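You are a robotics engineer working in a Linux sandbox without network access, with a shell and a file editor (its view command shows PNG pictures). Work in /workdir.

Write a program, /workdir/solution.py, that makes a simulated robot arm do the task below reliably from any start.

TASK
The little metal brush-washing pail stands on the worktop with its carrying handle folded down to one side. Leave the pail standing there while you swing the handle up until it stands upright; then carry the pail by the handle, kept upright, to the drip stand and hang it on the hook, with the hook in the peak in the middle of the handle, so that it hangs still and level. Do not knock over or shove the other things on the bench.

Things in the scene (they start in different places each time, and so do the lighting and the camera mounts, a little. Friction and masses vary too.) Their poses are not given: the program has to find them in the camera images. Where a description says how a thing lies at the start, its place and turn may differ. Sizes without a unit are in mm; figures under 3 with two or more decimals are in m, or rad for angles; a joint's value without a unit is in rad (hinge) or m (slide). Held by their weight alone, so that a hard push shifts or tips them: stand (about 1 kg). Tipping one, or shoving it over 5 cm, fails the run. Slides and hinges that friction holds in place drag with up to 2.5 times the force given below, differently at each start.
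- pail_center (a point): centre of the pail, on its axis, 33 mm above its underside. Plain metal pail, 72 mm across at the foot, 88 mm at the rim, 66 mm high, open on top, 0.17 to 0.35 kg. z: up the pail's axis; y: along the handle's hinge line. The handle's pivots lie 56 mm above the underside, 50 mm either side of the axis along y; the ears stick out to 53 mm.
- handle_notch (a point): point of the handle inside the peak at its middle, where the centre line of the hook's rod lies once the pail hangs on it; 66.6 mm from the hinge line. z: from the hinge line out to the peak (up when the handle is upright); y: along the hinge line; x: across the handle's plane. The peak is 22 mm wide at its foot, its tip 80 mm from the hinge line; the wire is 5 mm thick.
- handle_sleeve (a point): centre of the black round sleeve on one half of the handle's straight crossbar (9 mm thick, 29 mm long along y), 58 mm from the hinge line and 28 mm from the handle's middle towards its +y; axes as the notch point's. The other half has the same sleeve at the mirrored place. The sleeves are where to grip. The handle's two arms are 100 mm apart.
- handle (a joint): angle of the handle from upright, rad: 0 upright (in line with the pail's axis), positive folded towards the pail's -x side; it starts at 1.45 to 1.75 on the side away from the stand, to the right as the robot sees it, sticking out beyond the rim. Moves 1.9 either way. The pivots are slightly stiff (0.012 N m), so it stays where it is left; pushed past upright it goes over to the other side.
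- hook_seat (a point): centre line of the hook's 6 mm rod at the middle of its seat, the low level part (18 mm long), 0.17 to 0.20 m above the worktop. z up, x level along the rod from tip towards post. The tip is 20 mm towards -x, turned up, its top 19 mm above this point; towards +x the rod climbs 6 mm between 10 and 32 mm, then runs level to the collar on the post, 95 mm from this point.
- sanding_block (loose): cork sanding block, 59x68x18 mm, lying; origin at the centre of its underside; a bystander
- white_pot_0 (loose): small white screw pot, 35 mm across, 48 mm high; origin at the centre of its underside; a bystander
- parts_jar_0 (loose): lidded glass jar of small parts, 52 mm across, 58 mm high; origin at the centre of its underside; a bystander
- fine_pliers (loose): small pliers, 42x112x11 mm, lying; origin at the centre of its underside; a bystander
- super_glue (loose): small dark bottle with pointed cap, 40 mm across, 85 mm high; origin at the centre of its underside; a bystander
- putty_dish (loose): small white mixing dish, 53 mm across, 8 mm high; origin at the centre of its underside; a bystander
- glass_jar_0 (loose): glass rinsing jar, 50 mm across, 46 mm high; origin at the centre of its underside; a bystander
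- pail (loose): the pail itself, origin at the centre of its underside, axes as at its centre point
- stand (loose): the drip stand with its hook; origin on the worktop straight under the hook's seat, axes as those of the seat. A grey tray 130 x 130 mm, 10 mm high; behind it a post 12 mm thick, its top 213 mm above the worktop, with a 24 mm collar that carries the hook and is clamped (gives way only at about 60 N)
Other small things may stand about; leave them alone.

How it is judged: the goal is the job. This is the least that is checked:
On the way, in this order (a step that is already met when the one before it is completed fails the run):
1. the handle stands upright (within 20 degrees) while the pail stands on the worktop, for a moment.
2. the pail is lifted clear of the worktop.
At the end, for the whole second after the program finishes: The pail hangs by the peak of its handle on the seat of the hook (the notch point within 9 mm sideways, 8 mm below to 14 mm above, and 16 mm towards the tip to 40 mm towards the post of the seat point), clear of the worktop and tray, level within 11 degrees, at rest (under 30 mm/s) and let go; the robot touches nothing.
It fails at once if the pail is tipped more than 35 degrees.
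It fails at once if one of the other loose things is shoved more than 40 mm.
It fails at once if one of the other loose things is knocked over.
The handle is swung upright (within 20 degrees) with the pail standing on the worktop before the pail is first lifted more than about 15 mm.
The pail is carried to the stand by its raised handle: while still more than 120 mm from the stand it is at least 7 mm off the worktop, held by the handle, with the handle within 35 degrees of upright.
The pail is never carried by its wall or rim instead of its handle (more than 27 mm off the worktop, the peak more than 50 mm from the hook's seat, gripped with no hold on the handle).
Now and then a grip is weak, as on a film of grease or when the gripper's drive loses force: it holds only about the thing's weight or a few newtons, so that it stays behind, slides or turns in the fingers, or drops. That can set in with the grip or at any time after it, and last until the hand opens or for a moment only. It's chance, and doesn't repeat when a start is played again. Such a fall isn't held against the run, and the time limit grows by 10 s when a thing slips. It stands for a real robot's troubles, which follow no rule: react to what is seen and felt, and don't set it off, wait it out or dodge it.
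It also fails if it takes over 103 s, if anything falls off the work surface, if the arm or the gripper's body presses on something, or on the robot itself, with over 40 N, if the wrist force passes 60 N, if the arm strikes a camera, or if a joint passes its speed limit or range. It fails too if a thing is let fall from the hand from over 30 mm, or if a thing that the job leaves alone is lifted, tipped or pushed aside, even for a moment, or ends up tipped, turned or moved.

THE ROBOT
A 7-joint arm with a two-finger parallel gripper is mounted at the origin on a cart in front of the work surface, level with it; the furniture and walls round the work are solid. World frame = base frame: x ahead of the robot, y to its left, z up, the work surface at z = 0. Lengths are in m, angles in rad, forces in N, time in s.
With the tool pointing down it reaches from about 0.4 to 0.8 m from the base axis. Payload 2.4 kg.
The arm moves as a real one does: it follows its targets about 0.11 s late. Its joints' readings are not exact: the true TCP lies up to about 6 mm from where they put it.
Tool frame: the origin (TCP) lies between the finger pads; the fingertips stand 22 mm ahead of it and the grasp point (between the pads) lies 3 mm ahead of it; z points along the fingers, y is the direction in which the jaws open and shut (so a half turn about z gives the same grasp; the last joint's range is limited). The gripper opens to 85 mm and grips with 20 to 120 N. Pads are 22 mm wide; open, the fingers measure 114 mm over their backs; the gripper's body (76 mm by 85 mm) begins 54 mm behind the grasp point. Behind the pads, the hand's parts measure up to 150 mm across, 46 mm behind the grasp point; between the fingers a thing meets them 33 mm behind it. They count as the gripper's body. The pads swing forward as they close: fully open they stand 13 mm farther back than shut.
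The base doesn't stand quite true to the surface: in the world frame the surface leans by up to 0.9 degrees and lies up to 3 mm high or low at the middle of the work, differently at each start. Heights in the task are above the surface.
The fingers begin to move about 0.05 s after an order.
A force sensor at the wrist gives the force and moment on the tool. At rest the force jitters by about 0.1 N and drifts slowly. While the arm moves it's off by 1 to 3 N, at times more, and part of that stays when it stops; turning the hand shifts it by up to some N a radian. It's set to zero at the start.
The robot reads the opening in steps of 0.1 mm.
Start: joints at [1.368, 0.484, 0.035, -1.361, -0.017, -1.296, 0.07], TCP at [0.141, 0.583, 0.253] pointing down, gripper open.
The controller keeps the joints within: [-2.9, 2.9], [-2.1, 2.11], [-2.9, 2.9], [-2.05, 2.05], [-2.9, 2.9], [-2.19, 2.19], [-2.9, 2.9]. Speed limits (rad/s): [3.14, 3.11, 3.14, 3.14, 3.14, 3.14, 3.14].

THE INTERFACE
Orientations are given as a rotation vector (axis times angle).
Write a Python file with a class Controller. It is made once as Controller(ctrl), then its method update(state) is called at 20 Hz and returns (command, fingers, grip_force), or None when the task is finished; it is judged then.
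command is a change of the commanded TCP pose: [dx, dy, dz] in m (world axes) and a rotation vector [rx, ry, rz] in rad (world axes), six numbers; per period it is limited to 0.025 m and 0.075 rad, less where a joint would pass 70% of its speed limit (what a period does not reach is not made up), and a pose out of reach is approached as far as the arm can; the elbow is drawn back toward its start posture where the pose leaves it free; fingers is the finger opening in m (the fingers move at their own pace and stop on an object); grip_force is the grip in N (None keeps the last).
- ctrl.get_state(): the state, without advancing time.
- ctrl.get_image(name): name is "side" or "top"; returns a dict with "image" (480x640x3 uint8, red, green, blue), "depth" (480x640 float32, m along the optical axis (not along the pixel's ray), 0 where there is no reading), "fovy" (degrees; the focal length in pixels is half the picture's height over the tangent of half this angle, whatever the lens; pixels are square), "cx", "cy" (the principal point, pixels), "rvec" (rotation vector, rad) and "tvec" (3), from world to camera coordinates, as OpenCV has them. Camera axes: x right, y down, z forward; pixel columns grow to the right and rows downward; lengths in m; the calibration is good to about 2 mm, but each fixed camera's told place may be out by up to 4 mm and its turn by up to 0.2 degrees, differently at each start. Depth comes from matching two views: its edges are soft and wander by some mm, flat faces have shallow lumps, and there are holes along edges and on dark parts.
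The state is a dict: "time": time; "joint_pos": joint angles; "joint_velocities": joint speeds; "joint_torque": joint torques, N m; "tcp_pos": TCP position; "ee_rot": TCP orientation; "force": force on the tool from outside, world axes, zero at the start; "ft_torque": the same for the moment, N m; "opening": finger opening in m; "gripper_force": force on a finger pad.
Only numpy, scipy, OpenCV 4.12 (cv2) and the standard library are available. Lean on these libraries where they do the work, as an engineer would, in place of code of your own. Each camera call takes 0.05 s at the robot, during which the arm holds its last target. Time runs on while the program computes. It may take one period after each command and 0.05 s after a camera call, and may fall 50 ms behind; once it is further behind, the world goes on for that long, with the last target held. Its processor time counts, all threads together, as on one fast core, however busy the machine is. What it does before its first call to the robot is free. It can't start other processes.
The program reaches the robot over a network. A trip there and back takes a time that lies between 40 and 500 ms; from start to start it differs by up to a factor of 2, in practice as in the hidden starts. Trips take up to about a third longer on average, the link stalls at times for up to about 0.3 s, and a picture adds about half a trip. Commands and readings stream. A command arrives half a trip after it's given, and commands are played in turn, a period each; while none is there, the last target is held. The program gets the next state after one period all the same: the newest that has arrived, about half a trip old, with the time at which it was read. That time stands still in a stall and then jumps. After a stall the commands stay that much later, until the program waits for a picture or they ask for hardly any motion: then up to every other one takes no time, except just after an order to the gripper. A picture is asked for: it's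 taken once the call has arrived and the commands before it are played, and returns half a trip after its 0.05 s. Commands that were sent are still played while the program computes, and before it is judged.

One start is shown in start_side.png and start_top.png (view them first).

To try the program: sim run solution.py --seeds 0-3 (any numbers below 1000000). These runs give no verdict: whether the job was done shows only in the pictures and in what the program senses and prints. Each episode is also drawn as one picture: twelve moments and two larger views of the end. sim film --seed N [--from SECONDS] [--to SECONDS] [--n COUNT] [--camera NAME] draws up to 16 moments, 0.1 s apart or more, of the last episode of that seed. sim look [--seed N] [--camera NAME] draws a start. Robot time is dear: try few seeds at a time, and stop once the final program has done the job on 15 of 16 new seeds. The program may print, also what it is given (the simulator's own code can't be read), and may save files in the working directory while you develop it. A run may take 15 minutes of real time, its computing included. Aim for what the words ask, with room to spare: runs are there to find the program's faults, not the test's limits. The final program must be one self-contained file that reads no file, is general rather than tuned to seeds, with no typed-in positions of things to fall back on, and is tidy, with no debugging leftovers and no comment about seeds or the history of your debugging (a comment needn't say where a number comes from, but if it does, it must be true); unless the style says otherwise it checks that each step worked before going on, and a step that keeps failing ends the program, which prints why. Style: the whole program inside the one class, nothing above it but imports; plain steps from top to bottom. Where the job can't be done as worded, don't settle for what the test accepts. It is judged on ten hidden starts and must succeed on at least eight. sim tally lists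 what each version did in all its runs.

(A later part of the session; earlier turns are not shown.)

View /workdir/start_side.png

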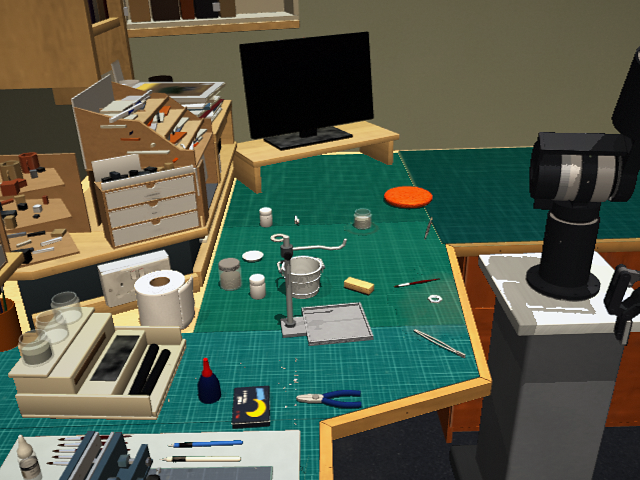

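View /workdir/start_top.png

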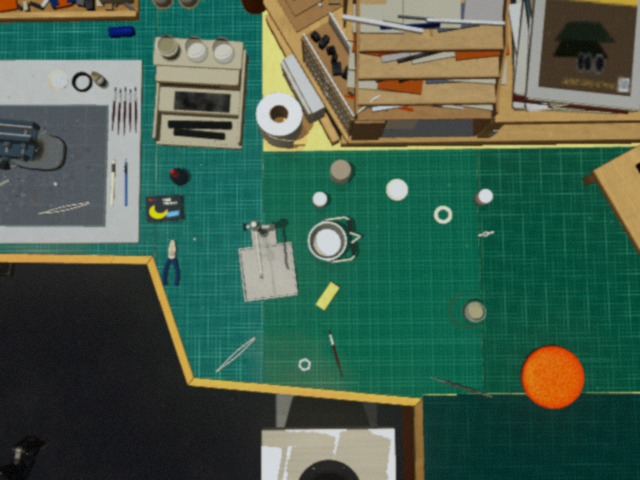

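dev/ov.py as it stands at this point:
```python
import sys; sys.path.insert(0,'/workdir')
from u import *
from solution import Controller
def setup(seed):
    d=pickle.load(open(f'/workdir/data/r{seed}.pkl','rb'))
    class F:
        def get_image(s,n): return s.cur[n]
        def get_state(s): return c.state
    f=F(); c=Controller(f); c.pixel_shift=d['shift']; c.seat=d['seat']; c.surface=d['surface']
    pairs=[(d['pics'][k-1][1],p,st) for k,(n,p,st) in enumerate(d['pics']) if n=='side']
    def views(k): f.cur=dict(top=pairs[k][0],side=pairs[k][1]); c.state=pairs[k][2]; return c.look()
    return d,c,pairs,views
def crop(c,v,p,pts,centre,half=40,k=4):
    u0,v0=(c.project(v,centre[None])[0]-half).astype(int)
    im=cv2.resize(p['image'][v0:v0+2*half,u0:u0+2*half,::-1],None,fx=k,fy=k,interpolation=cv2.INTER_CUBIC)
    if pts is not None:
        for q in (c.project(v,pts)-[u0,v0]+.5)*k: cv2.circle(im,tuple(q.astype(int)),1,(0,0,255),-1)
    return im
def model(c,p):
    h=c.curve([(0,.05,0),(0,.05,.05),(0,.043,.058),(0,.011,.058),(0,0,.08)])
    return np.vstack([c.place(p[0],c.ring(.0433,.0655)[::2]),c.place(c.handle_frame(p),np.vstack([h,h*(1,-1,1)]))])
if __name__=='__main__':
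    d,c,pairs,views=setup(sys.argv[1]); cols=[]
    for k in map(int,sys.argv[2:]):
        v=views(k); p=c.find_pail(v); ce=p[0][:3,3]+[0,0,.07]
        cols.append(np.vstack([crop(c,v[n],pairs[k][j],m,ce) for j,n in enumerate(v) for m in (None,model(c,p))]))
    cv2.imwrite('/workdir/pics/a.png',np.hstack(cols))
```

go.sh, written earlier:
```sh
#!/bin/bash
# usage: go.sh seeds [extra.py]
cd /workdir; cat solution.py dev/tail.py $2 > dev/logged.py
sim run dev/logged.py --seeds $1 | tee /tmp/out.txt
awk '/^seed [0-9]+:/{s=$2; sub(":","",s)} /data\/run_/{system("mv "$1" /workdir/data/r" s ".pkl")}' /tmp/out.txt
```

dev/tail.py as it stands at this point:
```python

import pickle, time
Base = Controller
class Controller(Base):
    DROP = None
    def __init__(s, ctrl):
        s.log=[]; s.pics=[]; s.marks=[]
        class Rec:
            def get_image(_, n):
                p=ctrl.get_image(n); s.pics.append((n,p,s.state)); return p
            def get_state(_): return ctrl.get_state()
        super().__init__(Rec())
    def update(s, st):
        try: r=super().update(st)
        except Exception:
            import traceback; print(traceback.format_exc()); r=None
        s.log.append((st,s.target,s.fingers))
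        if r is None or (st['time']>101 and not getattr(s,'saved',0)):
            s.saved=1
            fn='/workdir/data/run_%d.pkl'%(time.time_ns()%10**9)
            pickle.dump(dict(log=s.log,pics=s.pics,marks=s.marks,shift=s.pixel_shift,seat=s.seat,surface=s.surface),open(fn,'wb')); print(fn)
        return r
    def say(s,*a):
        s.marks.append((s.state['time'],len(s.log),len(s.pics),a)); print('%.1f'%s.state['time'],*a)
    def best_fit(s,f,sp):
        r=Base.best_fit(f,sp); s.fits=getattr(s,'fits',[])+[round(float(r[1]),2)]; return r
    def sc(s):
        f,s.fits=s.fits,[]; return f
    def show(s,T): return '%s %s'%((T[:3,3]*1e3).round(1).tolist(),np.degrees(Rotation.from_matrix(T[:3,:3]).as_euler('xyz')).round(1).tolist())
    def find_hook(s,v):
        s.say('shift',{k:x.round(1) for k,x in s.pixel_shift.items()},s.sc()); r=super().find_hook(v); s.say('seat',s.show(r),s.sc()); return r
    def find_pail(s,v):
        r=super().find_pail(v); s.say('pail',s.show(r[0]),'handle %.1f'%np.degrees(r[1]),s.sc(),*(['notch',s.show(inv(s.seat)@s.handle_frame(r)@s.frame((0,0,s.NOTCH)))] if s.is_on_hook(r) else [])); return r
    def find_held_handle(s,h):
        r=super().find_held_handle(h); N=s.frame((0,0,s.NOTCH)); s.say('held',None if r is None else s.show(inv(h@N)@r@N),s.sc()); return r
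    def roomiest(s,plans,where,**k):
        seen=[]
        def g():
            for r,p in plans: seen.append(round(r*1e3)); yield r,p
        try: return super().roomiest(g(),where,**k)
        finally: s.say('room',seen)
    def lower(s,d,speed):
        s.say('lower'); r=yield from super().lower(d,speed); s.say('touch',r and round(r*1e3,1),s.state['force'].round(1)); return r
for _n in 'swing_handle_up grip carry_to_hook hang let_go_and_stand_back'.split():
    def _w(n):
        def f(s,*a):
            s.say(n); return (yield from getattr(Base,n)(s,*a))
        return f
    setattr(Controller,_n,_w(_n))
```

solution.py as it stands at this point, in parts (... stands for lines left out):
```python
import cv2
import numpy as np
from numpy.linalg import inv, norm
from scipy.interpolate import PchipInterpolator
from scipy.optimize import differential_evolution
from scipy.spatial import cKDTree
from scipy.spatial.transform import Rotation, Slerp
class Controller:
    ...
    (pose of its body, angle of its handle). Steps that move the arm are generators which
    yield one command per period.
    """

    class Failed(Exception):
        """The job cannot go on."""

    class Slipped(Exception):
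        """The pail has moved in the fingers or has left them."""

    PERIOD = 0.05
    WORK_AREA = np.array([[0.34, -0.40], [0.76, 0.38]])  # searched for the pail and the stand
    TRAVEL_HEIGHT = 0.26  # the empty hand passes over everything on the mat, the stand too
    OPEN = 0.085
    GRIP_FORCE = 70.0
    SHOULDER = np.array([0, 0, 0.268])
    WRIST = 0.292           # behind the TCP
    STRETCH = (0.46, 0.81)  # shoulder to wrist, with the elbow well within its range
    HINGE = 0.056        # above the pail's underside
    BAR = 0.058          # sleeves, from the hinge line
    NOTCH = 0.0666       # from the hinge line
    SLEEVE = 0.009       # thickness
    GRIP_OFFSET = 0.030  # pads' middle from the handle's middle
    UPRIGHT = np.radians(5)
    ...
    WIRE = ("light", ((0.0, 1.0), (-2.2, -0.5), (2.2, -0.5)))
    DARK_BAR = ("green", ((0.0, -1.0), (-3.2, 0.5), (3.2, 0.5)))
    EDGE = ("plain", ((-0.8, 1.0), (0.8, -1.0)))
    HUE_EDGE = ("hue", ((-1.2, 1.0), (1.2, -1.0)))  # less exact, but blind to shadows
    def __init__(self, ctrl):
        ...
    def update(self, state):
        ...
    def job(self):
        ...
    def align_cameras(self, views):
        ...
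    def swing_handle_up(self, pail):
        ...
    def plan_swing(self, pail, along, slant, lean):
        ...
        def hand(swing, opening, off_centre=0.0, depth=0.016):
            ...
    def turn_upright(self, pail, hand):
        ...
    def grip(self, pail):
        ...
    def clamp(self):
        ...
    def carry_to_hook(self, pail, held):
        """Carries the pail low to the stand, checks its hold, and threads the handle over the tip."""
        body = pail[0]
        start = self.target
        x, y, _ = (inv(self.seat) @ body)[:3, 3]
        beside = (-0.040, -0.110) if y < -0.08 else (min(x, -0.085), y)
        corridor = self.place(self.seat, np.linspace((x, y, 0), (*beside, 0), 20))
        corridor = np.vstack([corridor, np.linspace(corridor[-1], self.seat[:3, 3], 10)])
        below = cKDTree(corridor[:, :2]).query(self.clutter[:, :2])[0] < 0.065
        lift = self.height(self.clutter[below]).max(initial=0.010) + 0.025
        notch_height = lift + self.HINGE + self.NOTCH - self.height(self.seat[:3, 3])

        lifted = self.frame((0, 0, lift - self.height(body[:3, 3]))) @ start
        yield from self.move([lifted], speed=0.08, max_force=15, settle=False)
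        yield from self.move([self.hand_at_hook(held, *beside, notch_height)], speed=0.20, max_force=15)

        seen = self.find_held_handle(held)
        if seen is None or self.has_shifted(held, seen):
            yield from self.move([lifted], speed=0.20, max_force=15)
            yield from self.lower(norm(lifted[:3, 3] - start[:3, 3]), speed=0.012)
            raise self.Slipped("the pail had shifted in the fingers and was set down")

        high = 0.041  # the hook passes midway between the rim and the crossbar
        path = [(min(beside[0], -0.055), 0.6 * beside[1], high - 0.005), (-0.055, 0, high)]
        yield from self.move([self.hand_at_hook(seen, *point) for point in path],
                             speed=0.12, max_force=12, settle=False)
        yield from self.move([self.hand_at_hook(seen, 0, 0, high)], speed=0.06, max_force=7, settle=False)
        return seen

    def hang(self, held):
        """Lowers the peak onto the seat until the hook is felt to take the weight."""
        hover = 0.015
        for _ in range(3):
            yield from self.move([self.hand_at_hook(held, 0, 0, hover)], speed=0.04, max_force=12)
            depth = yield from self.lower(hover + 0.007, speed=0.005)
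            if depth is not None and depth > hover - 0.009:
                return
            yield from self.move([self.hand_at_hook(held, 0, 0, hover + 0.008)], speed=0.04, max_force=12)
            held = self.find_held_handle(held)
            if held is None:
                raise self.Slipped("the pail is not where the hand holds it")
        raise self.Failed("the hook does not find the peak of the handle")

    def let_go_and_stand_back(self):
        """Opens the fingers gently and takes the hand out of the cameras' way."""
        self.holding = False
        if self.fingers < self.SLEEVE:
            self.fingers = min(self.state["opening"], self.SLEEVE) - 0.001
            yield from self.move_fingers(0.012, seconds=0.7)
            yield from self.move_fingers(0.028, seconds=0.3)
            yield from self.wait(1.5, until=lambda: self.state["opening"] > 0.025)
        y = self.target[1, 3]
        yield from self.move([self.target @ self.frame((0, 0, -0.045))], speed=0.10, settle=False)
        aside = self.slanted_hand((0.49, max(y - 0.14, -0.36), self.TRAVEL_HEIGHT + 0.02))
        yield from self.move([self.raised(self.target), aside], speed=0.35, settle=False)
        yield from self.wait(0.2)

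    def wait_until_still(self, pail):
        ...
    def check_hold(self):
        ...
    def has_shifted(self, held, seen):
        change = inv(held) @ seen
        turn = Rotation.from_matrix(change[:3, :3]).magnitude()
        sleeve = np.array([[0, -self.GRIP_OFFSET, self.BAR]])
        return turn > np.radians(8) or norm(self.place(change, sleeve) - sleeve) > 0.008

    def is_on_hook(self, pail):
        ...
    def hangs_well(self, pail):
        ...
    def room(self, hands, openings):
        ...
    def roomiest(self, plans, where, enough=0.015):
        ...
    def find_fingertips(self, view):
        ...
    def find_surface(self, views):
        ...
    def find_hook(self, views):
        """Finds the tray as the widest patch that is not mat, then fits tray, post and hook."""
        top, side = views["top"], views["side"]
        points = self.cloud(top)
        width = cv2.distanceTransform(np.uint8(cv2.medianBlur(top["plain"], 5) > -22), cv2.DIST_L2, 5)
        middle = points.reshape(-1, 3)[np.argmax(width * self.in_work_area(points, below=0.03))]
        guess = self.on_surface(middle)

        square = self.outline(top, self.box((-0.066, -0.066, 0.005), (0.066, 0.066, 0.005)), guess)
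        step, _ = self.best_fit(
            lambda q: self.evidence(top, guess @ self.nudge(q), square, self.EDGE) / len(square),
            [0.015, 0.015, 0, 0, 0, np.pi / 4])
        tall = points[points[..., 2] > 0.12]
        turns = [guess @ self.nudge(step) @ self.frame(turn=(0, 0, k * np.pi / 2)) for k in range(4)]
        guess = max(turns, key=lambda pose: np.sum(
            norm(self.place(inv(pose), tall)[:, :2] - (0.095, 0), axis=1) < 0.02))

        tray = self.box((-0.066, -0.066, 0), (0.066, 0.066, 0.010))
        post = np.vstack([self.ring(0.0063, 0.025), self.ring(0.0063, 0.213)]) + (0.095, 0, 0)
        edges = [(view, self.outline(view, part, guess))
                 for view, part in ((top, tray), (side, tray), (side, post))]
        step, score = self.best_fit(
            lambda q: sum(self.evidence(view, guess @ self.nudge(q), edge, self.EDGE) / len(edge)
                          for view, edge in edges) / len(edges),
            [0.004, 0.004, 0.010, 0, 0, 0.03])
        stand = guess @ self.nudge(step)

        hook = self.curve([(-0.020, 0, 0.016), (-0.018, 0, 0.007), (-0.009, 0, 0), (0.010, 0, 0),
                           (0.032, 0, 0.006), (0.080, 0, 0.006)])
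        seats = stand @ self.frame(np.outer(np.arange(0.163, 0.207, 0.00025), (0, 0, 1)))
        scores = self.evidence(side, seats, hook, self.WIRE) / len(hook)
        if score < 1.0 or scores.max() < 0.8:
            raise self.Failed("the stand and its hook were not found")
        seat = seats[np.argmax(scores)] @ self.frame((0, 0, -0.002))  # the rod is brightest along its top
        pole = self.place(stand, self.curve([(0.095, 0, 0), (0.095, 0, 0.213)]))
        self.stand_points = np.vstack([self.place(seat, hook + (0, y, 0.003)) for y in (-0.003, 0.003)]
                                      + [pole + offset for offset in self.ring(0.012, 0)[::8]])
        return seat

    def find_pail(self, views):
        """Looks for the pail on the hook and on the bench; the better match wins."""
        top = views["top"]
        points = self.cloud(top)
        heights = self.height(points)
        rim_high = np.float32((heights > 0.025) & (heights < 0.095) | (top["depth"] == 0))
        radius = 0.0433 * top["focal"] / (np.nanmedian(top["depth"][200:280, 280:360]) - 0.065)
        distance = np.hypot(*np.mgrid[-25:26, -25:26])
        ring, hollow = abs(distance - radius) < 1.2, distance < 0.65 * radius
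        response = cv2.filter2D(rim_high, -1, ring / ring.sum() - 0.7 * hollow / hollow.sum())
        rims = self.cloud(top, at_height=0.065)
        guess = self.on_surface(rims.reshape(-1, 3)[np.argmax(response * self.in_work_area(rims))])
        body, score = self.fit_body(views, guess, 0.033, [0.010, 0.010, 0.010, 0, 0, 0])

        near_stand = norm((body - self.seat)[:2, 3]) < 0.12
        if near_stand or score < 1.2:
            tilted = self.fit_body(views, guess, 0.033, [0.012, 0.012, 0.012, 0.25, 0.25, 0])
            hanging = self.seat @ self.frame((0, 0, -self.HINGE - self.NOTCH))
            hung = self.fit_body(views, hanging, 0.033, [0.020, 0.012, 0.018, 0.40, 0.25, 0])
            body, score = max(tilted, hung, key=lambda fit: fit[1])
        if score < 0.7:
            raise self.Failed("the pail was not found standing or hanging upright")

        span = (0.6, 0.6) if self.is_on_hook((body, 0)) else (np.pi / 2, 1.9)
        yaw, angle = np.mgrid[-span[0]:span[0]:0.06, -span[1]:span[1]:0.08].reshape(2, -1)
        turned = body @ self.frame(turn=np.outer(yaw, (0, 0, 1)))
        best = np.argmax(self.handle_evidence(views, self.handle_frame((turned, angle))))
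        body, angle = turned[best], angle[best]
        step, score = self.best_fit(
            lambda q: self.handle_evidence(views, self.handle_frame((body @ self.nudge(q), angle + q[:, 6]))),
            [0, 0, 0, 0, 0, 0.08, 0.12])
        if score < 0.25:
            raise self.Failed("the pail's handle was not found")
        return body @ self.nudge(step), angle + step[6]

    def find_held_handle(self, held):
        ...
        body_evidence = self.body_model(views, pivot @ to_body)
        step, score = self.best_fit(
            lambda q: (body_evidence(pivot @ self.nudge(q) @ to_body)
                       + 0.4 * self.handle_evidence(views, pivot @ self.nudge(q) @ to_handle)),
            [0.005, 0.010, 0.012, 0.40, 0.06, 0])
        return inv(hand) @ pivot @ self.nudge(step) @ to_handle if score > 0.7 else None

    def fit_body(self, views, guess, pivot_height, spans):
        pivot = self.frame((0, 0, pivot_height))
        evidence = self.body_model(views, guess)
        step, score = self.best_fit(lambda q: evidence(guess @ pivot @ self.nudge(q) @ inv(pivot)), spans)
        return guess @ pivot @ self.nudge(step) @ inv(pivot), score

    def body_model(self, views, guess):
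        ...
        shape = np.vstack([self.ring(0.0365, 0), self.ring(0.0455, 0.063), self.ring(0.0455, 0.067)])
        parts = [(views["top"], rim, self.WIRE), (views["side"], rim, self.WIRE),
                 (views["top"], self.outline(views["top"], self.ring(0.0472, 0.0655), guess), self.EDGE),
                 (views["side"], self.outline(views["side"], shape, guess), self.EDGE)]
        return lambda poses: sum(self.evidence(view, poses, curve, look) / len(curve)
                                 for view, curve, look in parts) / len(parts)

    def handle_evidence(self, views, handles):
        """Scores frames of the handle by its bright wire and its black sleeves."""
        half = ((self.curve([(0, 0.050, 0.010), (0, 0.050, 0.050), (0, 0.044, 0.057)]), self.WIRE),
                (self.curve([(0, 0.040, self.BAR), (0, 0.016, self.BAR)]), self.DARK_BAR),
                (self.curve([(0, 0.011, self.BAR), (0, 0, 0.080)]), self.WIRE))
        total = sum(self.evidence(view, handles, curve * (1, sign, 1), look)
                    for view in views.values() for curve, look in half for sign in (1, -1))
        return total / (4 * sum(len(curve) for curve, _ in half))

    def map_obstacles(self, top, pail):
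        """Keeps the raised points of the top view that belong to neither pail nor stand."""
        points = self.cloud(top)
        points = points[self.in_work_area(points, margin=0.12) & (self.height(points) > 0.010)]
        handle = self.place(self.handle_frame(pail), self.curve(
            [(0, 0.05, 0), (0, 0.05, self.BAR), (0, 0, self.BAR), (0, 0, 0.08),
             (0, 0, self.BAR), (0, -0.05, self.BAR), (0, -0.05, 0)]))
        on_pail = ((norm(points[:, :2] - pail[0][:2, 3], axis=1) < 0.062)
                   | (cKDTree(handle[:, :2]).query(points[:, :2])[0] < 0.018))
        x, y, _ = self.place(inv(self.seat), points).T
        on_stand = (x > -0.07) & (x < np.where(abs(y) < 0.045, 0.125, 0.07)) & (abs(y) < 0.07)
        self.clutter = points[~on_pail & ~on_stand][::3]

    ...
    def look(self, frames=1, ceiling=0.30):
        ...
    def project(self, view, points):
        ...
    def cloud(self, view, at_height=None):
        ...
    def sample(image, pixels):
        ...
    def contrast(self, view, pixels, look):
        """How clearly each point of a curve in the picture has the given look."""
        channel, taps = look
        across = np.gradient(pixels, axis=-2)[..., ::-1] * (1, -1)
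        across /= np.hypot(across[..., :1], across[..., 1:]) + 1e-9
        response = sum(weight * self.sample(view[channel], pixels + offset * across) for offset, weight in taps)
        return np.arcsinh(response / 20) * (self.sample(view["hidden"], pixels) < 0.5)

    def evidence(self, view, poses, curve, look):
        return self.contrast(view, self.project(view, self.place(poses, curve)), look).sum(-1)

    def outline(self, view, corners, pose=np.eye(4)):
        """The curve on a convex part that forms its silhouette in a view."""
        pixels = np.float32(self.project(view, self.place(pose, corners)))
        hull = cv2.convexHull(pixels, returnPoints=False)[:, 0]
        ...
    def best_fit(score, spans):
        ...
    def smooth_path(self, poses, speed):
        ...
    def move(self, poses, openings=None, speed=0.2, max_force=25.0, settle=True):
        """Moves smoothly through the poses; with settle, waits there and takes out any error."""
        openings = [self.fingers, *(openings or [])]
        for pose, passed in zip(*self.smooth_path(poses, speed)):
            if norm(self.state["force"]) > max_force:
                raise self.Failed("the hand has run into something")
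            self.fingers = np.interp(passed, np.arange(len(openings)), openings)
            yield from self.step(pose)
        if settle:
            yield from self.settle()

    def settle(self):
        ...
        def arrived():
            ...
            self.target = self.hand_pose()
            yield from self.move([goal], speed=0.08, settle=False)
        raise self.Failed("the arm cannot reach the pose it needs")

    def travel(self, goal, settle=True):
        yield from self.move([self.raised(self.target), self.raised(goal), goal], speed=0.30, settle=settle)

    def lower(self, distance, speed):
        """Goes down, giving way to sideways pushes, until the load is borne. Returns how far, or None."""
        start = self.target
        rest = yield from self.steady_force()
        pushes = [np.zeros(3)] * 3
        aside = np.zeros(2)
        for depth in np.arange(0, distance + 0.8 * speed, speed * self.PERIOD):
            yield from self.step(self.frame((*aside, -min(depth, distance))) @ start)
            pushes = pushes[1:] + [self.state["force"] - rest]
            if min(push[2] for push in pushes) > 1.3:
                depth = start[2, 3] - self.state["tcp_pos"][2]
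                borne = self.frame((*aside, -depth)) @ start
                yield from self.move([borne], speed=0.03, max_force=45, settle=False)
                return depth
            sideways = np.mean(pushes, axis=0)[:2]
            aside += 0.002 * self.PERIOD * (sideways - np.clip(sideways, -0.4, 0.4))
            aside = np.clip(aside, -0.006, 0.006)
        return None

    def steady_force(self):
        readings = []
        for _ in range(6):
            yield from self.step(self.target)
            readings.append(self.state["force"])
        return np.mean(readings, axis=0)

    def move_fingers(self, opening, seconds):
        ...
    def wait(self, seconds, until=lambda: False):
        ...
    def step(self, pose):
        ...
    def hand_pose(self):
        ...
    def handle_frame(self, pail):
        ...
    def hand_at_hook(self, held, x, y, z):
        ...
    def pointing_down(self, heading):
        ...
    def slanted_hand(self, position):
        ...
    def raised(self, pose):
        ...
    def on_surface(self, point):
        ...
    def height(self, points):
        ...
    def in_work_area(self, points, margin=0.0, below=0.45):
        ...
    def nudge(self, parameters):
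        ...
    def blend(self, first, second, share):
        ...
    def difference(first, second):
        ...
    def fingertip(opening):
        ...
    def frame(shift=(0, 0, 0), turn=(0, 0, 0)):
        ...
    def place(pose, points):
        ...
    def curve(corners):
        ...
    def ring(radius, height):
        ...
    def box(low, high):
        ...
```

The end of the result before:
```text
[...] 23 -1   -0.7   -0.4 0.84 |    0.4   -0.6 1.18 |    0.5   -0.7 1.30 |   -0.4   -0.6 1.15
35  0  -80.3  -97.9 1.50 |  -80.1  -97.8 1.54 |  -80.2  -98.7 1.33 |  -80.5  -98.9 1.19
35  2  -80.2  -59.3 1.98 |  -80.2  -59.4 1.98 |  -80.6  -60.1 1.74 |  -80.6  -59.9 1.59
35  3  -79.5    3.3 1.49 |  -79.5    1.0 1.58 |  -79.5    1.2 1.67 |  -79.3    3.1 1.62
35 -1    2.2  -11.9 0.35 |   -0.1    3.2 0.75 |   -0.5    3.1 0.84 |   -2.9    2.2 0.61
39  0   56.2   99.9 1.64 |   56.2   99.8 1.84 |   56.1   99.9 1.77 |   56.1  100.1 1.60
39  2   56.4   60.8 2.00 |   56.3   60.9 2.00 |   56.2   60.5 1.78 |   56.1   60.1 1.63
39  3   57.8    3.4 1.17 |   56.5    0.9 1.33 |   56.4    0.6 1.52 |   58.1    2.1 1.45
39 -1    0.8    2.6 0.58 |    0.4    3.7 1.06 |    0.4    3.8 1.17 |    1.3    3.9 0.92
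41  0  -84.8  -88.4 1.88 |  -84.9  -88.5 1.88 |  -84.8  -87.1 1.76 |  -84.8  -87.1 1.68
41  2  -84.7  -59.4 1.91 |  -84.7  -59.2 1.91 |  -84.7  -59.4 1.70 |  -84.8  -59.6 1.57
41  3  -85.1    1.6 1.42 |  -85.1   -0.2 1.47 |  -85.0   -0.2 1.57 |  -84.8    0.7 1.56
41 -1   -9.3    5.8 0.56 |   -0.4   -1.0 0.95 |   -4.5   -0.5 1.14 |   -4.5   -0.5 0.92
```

```bash
cd /workdir; python3 - <<'E'
s=open('solution.py').read()
def rep(a,b):
    global s
    assert s.count(a)==1,(a,s.count(a)); s=s.replace(a,b)
a=s.index('    def handle_evidence'); b=s.index('    def map_obstacles')
s=s[:a]+'''    def handle_evidence(self, views, handles):
        """Scores frames of the handle by its black sleeves and its wire, which is bright where lit."""
        sleeve = self.curve([(0, 0.040, self.BAR), (0, 0.016, self.BAR)])
        wires = (self.curve([(0, 0.050, 0.014), (0, 0.050, 0.050), (0, 0.044, 0.057)]),
                 self.curve([(0, 0.011, self.BAR), (0, 0, 0.080)]))
        total = 0.0
        for view in views.values():
            for mirror in ((1, 1, 1), (1, -1, 1)):
                total += 1.5 * self.evidence(view, handles, sleeve * mirror, self.DARK_BAR)
                total += sum(self.evidence(view, handles, wire * mirror, self.WIRE, floor=0) for wire in wires)
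        return total / (4 * (1.5 * len(sleeve) + sum(map(len, wires))))

'''+s[b:]
rep('''    def evidence(self, view, poses, curve, look):
        return self.contrast(view, self.project(view, self.place(poses, curve)), look).sum(-1)''','''    def evidence(self, view, poses, curve, look, floor=-np.inf):
        pixels = self.project(view, self.place(poses, curve))
        return np.maximum(self.contrast(view, pixels, look), floor).sum(-1)''')
rep('''        if score < 0.25:
            raise self.Failed("the pail's handle''','''        if score < 0.5:
            raise self.Failed("the pail's handle''')
a=s.index('        step, score = self.best_fit(\n            lambda q: (body_evidence'); b=s.index('    def fit_body')
s=s[:a]+'''
        def fit(spans):
            return self.best_fit(
                lambda q: (body_evidence(pivot @ self.nudge(q) @ to_body)
                           + 0.4 * self.handle_evidence(views, pivot @ self.nudge(q) @ to_handle)), spans)

        # A good grip does not turn, so a turn is only believed if it explains the pictures clearly better.
        step, score = fit([0.009, 0.011, 0.009, 0, 0, 0])
        turned, turned_score = fit([0.009, 0.011, 0.020, 0.45, 0.06, 0])
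        if turned_score > score + 0.15:
            step, score = turned, turned_score
        return inv(hand) @ pivot @ self.nudge(step) @ to_handle if score > 0.7 else None

'''+s[b:]
rep('''        sleeve = np.array([[0, -self.GRIP_OFFSET, self.BAR]])
        return turn > np.radians(8) or norm(self.place(change, sleeve) - sleeve) > 0.008''','''        sleeve = change @ (0, -self.GRIP_OFFSET, self.BAR, 1)
        return turn > np.radians(7) or self.BAR - sleeve[2] > 0.008''')
a=s.index('        lifted = self.frame((0, 0, lift'); b=s.index('    def let_go_and_stand_back')
s=s[:a]+'''        lifted = self.frame((0, 0, lift - self.height(body[:3, 3]))) @ start
        waiting = self.hand_at_hook(held, *beside, notch_height)
        yield from self.move([lifted], speed=0.08, max_force=15, settle=False)
        yield from self.move([waiting], speed=0.20, max_force=15)

        seen = self.find_held_handle(held)
        if seen is None or self.has_shifted(held, seen):
            yield from self.set_down([lifted], start)
            raise self.Slipped("the pail had shifted in the fingers")

        rise = [self.hand_at_hook(seen, min(beside[0], -0.055), 0.6 * beside[1], self.THREADING - 0.005),
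                self.hand_at_hook(seen, -0.055, 0, self.THREADING)]
        yield from self.move(rise, speed=0.12, max_force=12, settle=False)
        try:
            yield from self.move([self.hand_at_hook(seen, 0, 0, self.THREADING)],
                                 speed=0.06, max_force=6.5, settle=False)
        except self.Blocked:
            yield from self.move(rise[-1:], speed=0.08, max_force=45, settle=False)
            yield from self.set_down([rise[0], waiting, lifted], start)
            raise self.Slipped("the handle caught on the tip of the hook")
        return seen

    def set_down(self, way_back, start):
        yield from self.move(way_back, speed=0.20, max_force=20)
        yield from self.lower(self.target[2, 3] - start[2, 3], speed=0.015)

    def hang(self, held):
        """Lowers the peak onto the seat until the hook is felt to take the weight."""
        for _ in range(3):
            above = self.hand_at_hook(held, 0, 0, self.THREADING)
            yield from self.move([above], speed=0.06)
            depth = yield from self.lower(self.THREADING + 0.007, speed=0.020, creep=0.022)
            if depth is not None and depth > self.THREADING - 0.008:
                return
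            # The pail has turned in the fingers, or the rod has missed the peak: measure again.
            yield from self.move([above], speed=0.06)
            seen = self.find_held_handle(held)
            held = held if seen is None else seen
        raise self.Failed("the hook does not find the peak of the handle")

'''+s[b:]
a=s.index('    def lower(self'); b=s.index('    def steady_force')
s=s[:a]+'''    def lower(self, distance, speed, creep=0.0):
        """Goes down until the load is borne and returns how far that was, or None if it is not.

        The hand slows for the last stretch (creep) and on contact, and gives way to sideways pushes.
        """
        start = self.target
        rest = yield from self.steady_force()
        pushes = [np.zeros(3)] * 4
        aside, depth, patience = np.zeros(2), 0.0, 3.0
        while patience > 0:
            yield from self.step(self.frame((*aside, -depth)) @ start)
            pushes = pushes[1:] + [self.state["force"] - rest]
            *sideways, upward = np.mean(pushes, axis=0)
            if upward > 1.3 and norm(sideways) < max(1.0, 0.3 * upward):
                break
            aside += 0.003 * self.PERIOD * (sideways - np.clip(sideways, -0.4, 0.4))
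            aside = np.clip(aside, -0.007, 0.007)
            pace = speed if depth < distance - creep else 0.005
            pace *= np.clip(1.5 - norm([*sideways, upward]) / 1.4, 0, 1)
            depth = min(depth + pace * self.PERIOD, distance)
            if pace < 0.001 or depth == distance:
                patience -= self.PERIOD * (3 if depth == distance else 1)
        if upward < 1.0:
            return None
        depth = start[2, 3] - self.state["tcp_pos"][2]
        yield from self.move([self.frame((*aside, -depth)) @ start], speed=0.03, max_force=45, settle=False)
        return depth

'''+s[b:]
rep('''    class Slipped(''','''    class Blocked(Failed):
        """The hand or its load has run into something."""

    class Slipped(''')
rep('raise self.Failed("the hand has run into something")','raise self.Blocked("the hand has run into something")')
rep('''    UPRIGHT = ''','''    THREADING = 0.041    # notch above the seat when the hook passes between rim and crossbar
    UPRIGHT = ''')
open('solution.py','w').write(s)
t=open('dev/tail.py').read()
t=t.replace("def lower(s,d,speed):","def lower(s,d,**k):").replace("lower(d,speed)","lower(d,**k)")
open('dev/tail.py','w').write(t)
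E
cat > dev/slip.py <<'E'

# test harness: loosen the fingers at a chosen moment of the first carry
L=Controller
class Controller(L):
    t0=None; done=False; tag=None
    PLAN=PLANS
    def carry_to_hook(s,*a):
        if s.t0 is None:
            key=min(s.PLAN,key=lambda k:norm(np.array(k)-s.seat[:2,3]*1e3)); s.plan=s.PLAN[key]; s.say('PLAN',s.plan)
            if s.plan[0]=='carry': s.t0=len(s.log)+s.plan[1]*20
        return (yield from super().carry_to_hook(*a))
    def find_held_handle(s,h):
        if s.t0 is None and s.plan[0]=='held': s.t0=len(s.log)+s.plan[1]*20
        return super().find_held_handle(h)
    def update(s,st):
        r=super().update(st)
        if r is not None and s.t0 is not None and s.t0<=len(s.log)<s.t0+s.plan[2]*20 and s.holding:
            if not s.done: s.done=True; s.say('LOOSE')
            return r[0],s.plan[3],r[2]
        return r
E
sed "s/PLANS/{(665,143):('carry',2,.6,.0105),(596,230):('carry',2.0,.3,.0089),(480,76):('held',2.0,.7,.011),(502,158):('held',1.2,.3,.0089)}/" dev/slip.py > dev/study.py; dev/go.sh 0-3 dev/study.py
```

```text
seed 0: ran (56.83 s, 3.12 s of it while the program computed)
  peaks (forces smoothed over 0.04 s; joint_speed as a share of its limit): {'wrist_N': 7.41, 'joint_speed': 0.59}
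  printed:
    5.4 shift {'top': array([-1.3, -0.1]), 'side': array([1.3, 3.2])} [1.18, 1.4]
    5.4 seat [664.4, 143.4, 199.7] [0.5, -0.1, 9.2] [1.29, 1.4]
    5.4 pail [542.4, -21.0, 4.1] [0.3, -0.4, 59.6] handle 91.8 [1.88, 1.72]
    5.4 swing_handle_up
    5.4 room [-1000, 95]
    12.8 pail [542.3, -19.2, 3.7] [0.3, -0.4, 60.0] handle 61.9 [1.86, 1.88]
    16.2 let_go_and_stand_back
    20.3 pail [541.0, -20.8, 3.7] [0.3, -0.4, 60.5] handle 0.5 [1.88, 1.79]
    20.3 grip
    20.3 room [87]
    24.4 PLAN ('carry', 2, 0.6, 0.0105)
    24.4 carry_to_hook
    26.4 LOOSE
    27.9 held None [0.27, 0.65]
    Starting over: the sleeve is not between the fingers.
    27.9 let_go_and_stand_back
    33.3 pail [620.7, 19.9, 3.7] [0.5, -0.0, 8.4] handle -3.9 [1.8, 1.14]
    33.3 grip
    33.3 room [46]
    38.0 carry_to_hook
    39.6 held [0.6, -0.5, -1.3] [0.0, 0.0, 0.0] [1.32, 1.37]
    43.2 hang
    43.5 lower
    49.1 touch 40.6 [-0.2 -0.6  2.3]
    49.1 let_go_and_stand_back
    53.6 pail [664.1, 144.6, 77.3] [0.6, -1.7, 10.2] handle -2.6 [0.15, 0.21, 1.37, 1.17] notch [-0.8, -0.1, 0.2] [0.1, 0.9, 1.0]
    54.9 pail [663.3, 144.5, 77.3] [0.6, -1.2, 10.3] handle -2.4 [0.13, 0.14, 1.37, 1.16] notch [-0.7, -0.1, 0.2] [0.1, 1.3, 1.1]
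    Done: the pail hangs on the hook.
    /workdir/data/run_561368305.pkl
seed 1: ran (65.68 s, 2.2 s of it while the program computed)
  peaks (forces smoothed over 0.04 s; joint_speed as a share of its limit): {'wrist_N': 7.51, 'joint_speed': 0.65}
  printed:
    5.9 shift {'top': array([-2.6,  2.1]), 'side': array([1.2, 0.3])} [1.08, 1.56]
    5.9 seat [596.1, 229.9, 170.7] [-0.1, 0.7, -3.8] [1.38, 1.36]
    5.9 pail [639.3, -43.9, 2.0] [-0.7, 0.1, -80.7] handle -91.0 [1.63, 1.66]
    5.9 swing_handle_up
    5.9 room [51]
    13.2 pail [638.9, -42.9, 2.1] [-0.7, 0.0, -81.1] handle -59.4 [1.59, 1.9]
    16.4 let_go_and_stand_back
    20.7 pail [636.9, -46.5, 2.1] [-0.7, 0.1, -80.0] handle -0.4 [1.73, 1.58]
    20.7 grip
    20.7 room [120]
    24.5 PLAN ('carry', 2.0, 0.3, 0.0089)
    24.5 carry_to_hook
    26.4 LOOSE
    Starting over: the sleeve is not between the fingers.
    27.0 let_go_and_stand_back
    31.4 pail [570.6, 48.2, 2.5] [0.5, 0.6, 45.2] handle -6.7 [1.78, 1.49]
    31.4 swing_handle_up
    31.4 room [82]
    36.5 let_go_and_stand_back
    41.0 pail [570.3, 48.4, 2.4] [0.5, 0.6, 46.2] handle 1.3 [1.83, 1.6]
    41.0 grip
    41.0 room [94]
    45.0 carry_to_hook
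    48.3 held [1.0, 2.8, -0.8] [-0.0, 0.0, -0.0] [1.7, 1.71]
    51.7 hang
    52.0 lower
    57.8 touch 42.1 [-1.5 -0.8  2.9]
    57.8 let_go_and_stand_back
    62.7 pail [593.9, 230.9, 48.0] [-0.4, 2.5, -5.2] handle 3.4 [0.18, 0.2, 1.31, 1.26] notch [-0.9, 1.7, -0.2] [-0.3, -1.6, -1.4]
    63.9 pail [593.7, 230.9, 47.9] [-0.4, 2.7, -5.2] handle 3.5 [0.14, 0.17, 1.31, 1.27] notch [-0.8, 1.6, -0.3] [-0.2, -1.6, -1.5]
    Done: the pail hangs on the hook.
    /workdir/data/run_848874935.pkl
seed 2: ran (49.33 s, 1.71 s of it while the program computed)
  peaks (forces smoothed over 0.04 s; joint_speed as a share of its limit): {'wrist_N': 7.94, 'joint_speed': 0.67}
  printed:
    6.1 shift {'top': array([-1.6, -0.4]), 'side': array([-1.3,  4.1])} [1.14, 0.72]
    6.1 seat [479.8, 76.0, 188.2] [0.8, -0.1, -17.8] [1.2, 1.44]
    6.1 pail [498.7, -107.9, 0.0] [0.2, -0.8, 53.1] handle 87.0 [1.85, 2.08]
    6.1 swing_handle_up
    6.1 room [-1000, 46]
    13.7 pail [498.9, -106.8, 0.3] [0.2, -0.8, 54.6] handle 66.7 [1.86, 1.61]
    17.4 let_go_and_stand_back
    22.0 pail [495.5, -109.4, -0.2] [0.2, -0.8, 54.1] handle -5.8 [1.84, 0.96]
    22.0 swing_handle_up
    22.0 room [73]
    26.9 let_go_and_stand_back
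    31.4 pail [495.6, -110.1, 0.0] [0.2, -0.8, 55.3] handle 0.0 [1.85, 1.61]
    31.4 grip
    31.4 room [89]
    35.4 PLAN ('held', 2.0, 0.7, 0.011)
    35.4 carry_to_hook
    39.3 held [0.9, 4.6, -1.6] [0.0, 0.0, -0.0] [1.49, 1.53]
    41.6 LOOSE
    Starting over: the sleeve is not between the fingers.
    42.5 let_go_and_stand_back
    Stopped: the pail was not found standing or hanging upright.
    /workdir/data/run_464948836.pkl
seed 3: ran (64.35 s, 3.27 s of it while the program computed)
  peaks (forces smoothed over 0.04 s; joint_speed as a share of its limit): {'wrist_N': 2.99, 'joint_speed': 0.68}
  printed:
    5.6 shift {'top': array([1.3, 0.6]), 'side': array([ 1.5, -1. ])} [0.83, 1.46]
    5.6 seat [502.7, 157.3, 170.9] [0.2, -0.9, -13.4] [1.39, 1.41]
    5.6 pail [610.9, -212.0, 0.6] [-0.9, -0.2, 80.6] handle 96.3 [1.68, 1.54]
    5.6 swing_handle_up
    5.6 room [73]
    12.8 pail [611.4, -210.7, 0.4] [-0.9, -0.2, 81.5] handle 58.6 [1.54, 1.91]
    16.0 let_go_and_stand_back
    20.4 pail [607.4, -213.3, -0.0] [-0.9, -0.2, 81.5] handle -0.7 [1.68, 1.42]
    20.4 grip
    20.4 room [141]
    24.1 PLAN ('held', 1.2, 0.3, 0.0089)
    24.1 carry_to_hook
    29.4 held [3.6, 4.6, -1.5] [0.0, 0.0, 0.0] [1.38, 1.5]
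    31.0 LOOSE
    Starting over: the sleeve is not between the fingers.
    31.5 let_go_and_stand_back
    36.2 pail [528.6, 252.8, 4.1] [-2.0, 7.2, 72.0] handle -4.4 [0.87, 1.25, 0.27, 1.21]
    36.2 grip
    36.2 room [57]
    42.8 carry_to_hook
    46.8 held [0.9, 5.1, -0.8] [-0.0, 0.0, -0.0] [1.17, 1.23]
    50.1 hang
    50.4 lower
    56.3 touch 42.8 [-0.2  1.7 -0.9]
    56.3 let_go_and_stand_back
    61.2 pail [503.5, 156.2, 47.7] [-0.0, -2.3, -13.0] handle -1.8 [0.19, 0.3, 1.18, 1.06] notch [-1.7, -0.8, -0.7] [-0.3, 0.4, 0.5]
    62.4 pail [503.7, 156.4, 47.7] [0.2, -2.4, -13.1] handle -1.8 [0.21, 0.31, 1.18, 1.07] notch [-1.7, -1.2, -0.7] [0.0, 0.3, 0.4]
    Done: the pail hangs on the hook.
    /workdir/data/run_618212072.pkl
seed 0 drawn, picture: /workdir/pics/film_30_0.png
seed 1 drawn, picture: /workdir/pics/film_30_1.png
seed 2 drawn, picture: /workdir/pics/film_30_2.png
seed 3 drawn, picture: /workdir/pics/film_30_3.png
4 run
```

```bash
cd /workdir; sim film --seed 2 --from 41.5 --to 43.0 --n 16; sim film --seed 3 --from 30.9 --to 33.9 --n 16;  python3 - <<'E'
import cv2,numpy as np,glob,os
out=[]
for s in (2,3):
    f=max(glob.glob(f'pics/part_*_{s}.png'),key=os.path.getmtime); im=cv2.imread(f)
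    t=[cv2.resize(im[r*225+95:r*225+185,c*300+125:c*300+205],None,fx=3,fy=3,interpolation=cv2.INTER_CUBIC) for r in range(4) for c in range(4)]
    out+= [np.hstack(t[:8]),np.hstack(t[8:])]
cv2.imwrite('pics/a.png',np.vstack(out))
E
```

View /workdir/pics/a.png

View /workdir/pics/film_30_2.png

```text
picture: /workdir/pics/part_4_2.png
picture: /workdir/pics/part_5_3.png
```

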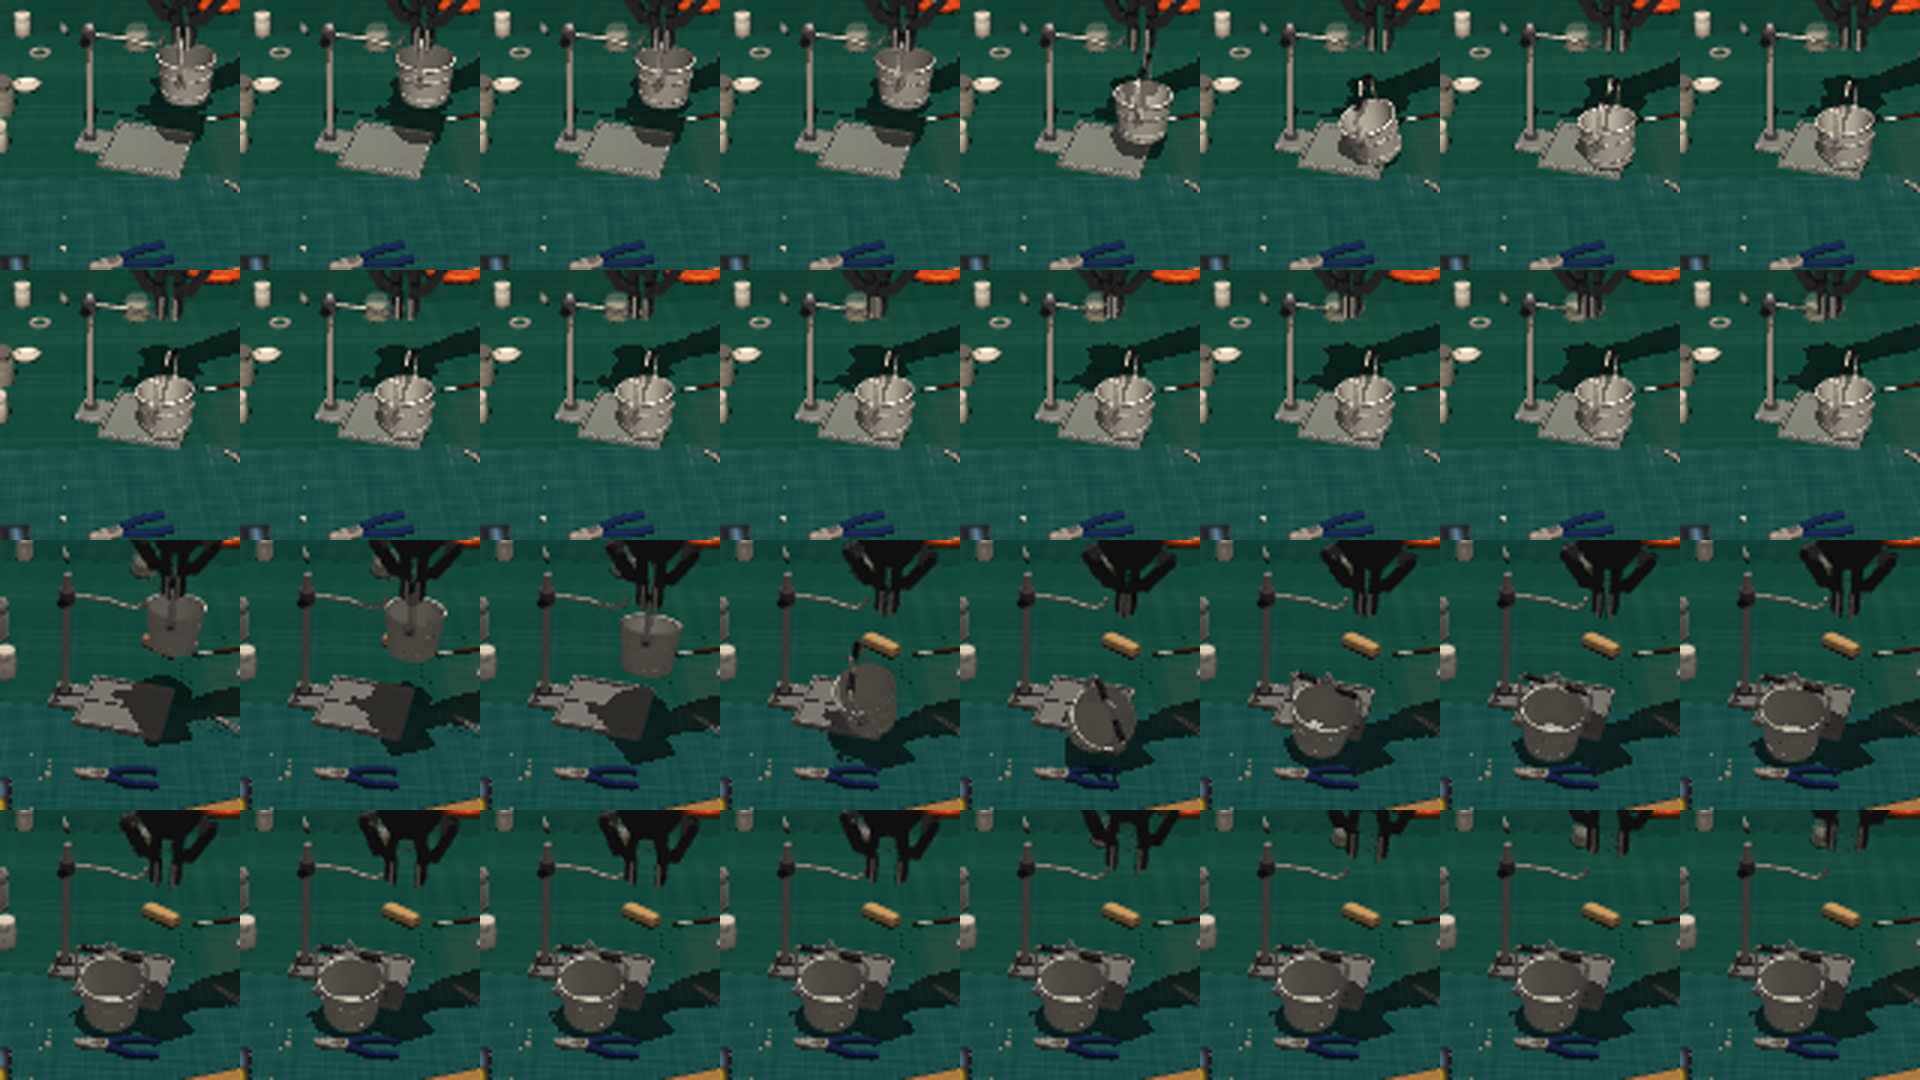

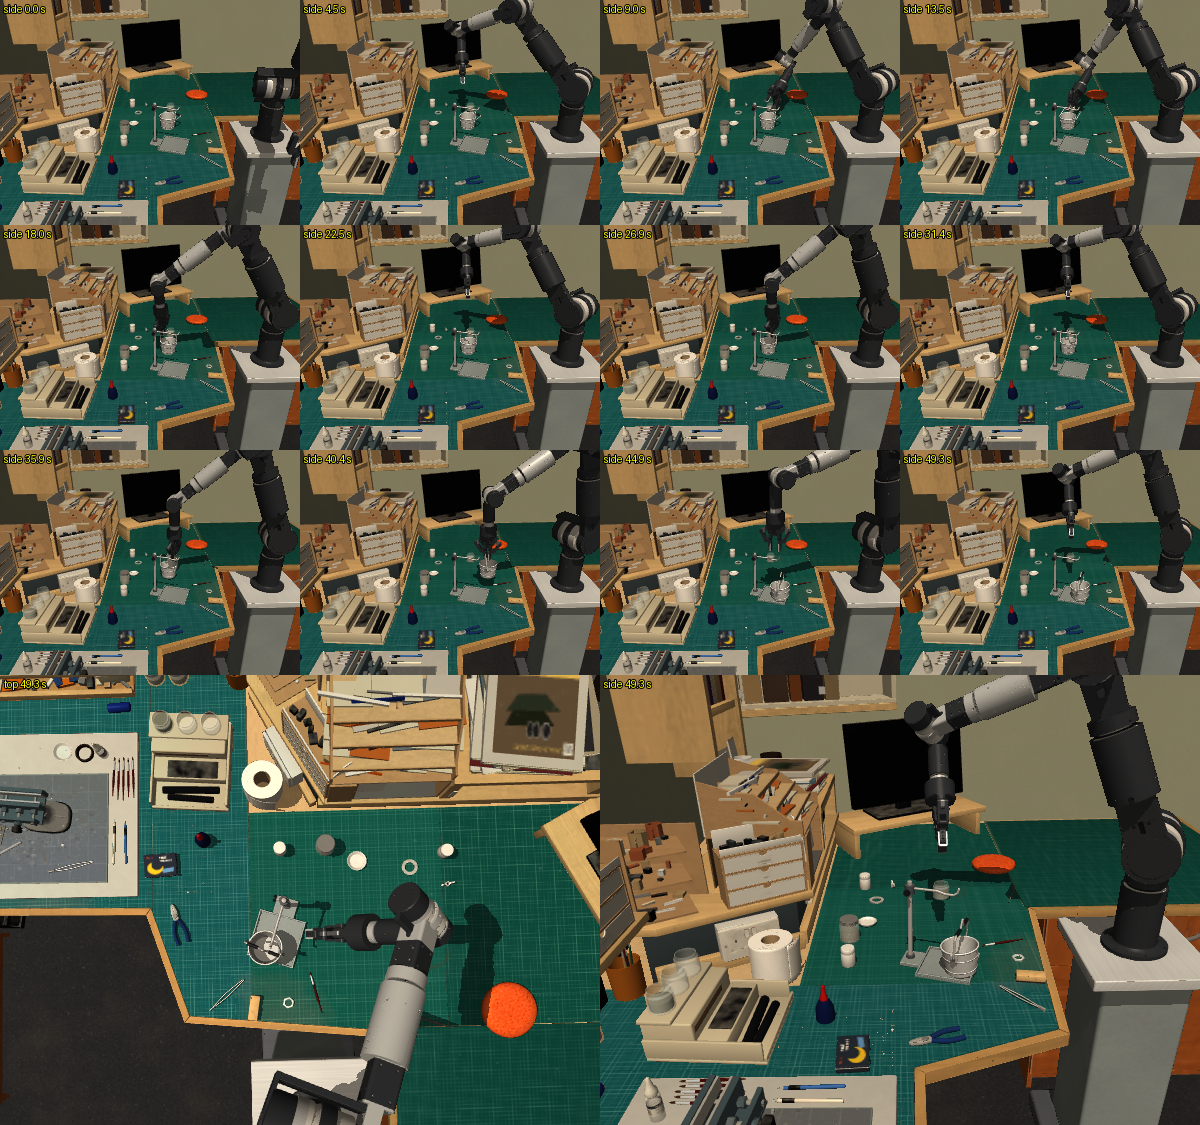

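```bash
cd /workdir/dev; cat > st3.py <<'E'
from ov import *
d,c,pairs,views=setup(sys.argv[1]); k=int(sys.argv[2]); v=views(k); cols=[]
ob=c.fit_body
def fb(*a):
    r=ob(*a); print(a[1][:3,3].round(3),r[0][:3,3].round(3),np.degrees(Rot.from_matrix(r[0][:3,:3]).as_rotvec()).round(1),round(r[1],2))
    cols.append(np.vstack([crop(c,v[n],pairs[k][j],c.place(r[0],c.ring(.0433,.0655)),a[1][:3,3]+[0,0,.06],45,5) for j,n in enumerate(v)])); return r
c.fit_body=fb
try: print(c.find_pail(v))
except Exception as e: print(e)
cv2.imwrite('../pics/a.png',np.hstack(cols))
E
python3 st3.py 2 -1
```

View /workdir/pics/a.png

```text
[ 0.573 -0.261 -0.007] [ 0.568 -0.266 -0.002] [ 0.7 -0.3  0. ] 0.26
[ 0.573 -0.261 -0.007] [ 0.588 -0.253 -0.   ] [  8.7 -12.2  -0.1] 0.38
[0.48  0.078 0.066] [0.458 0.085 0.051] [ 22.8   3.9 -17.5] 0.4
the pail was not found standing or hanging upright
```

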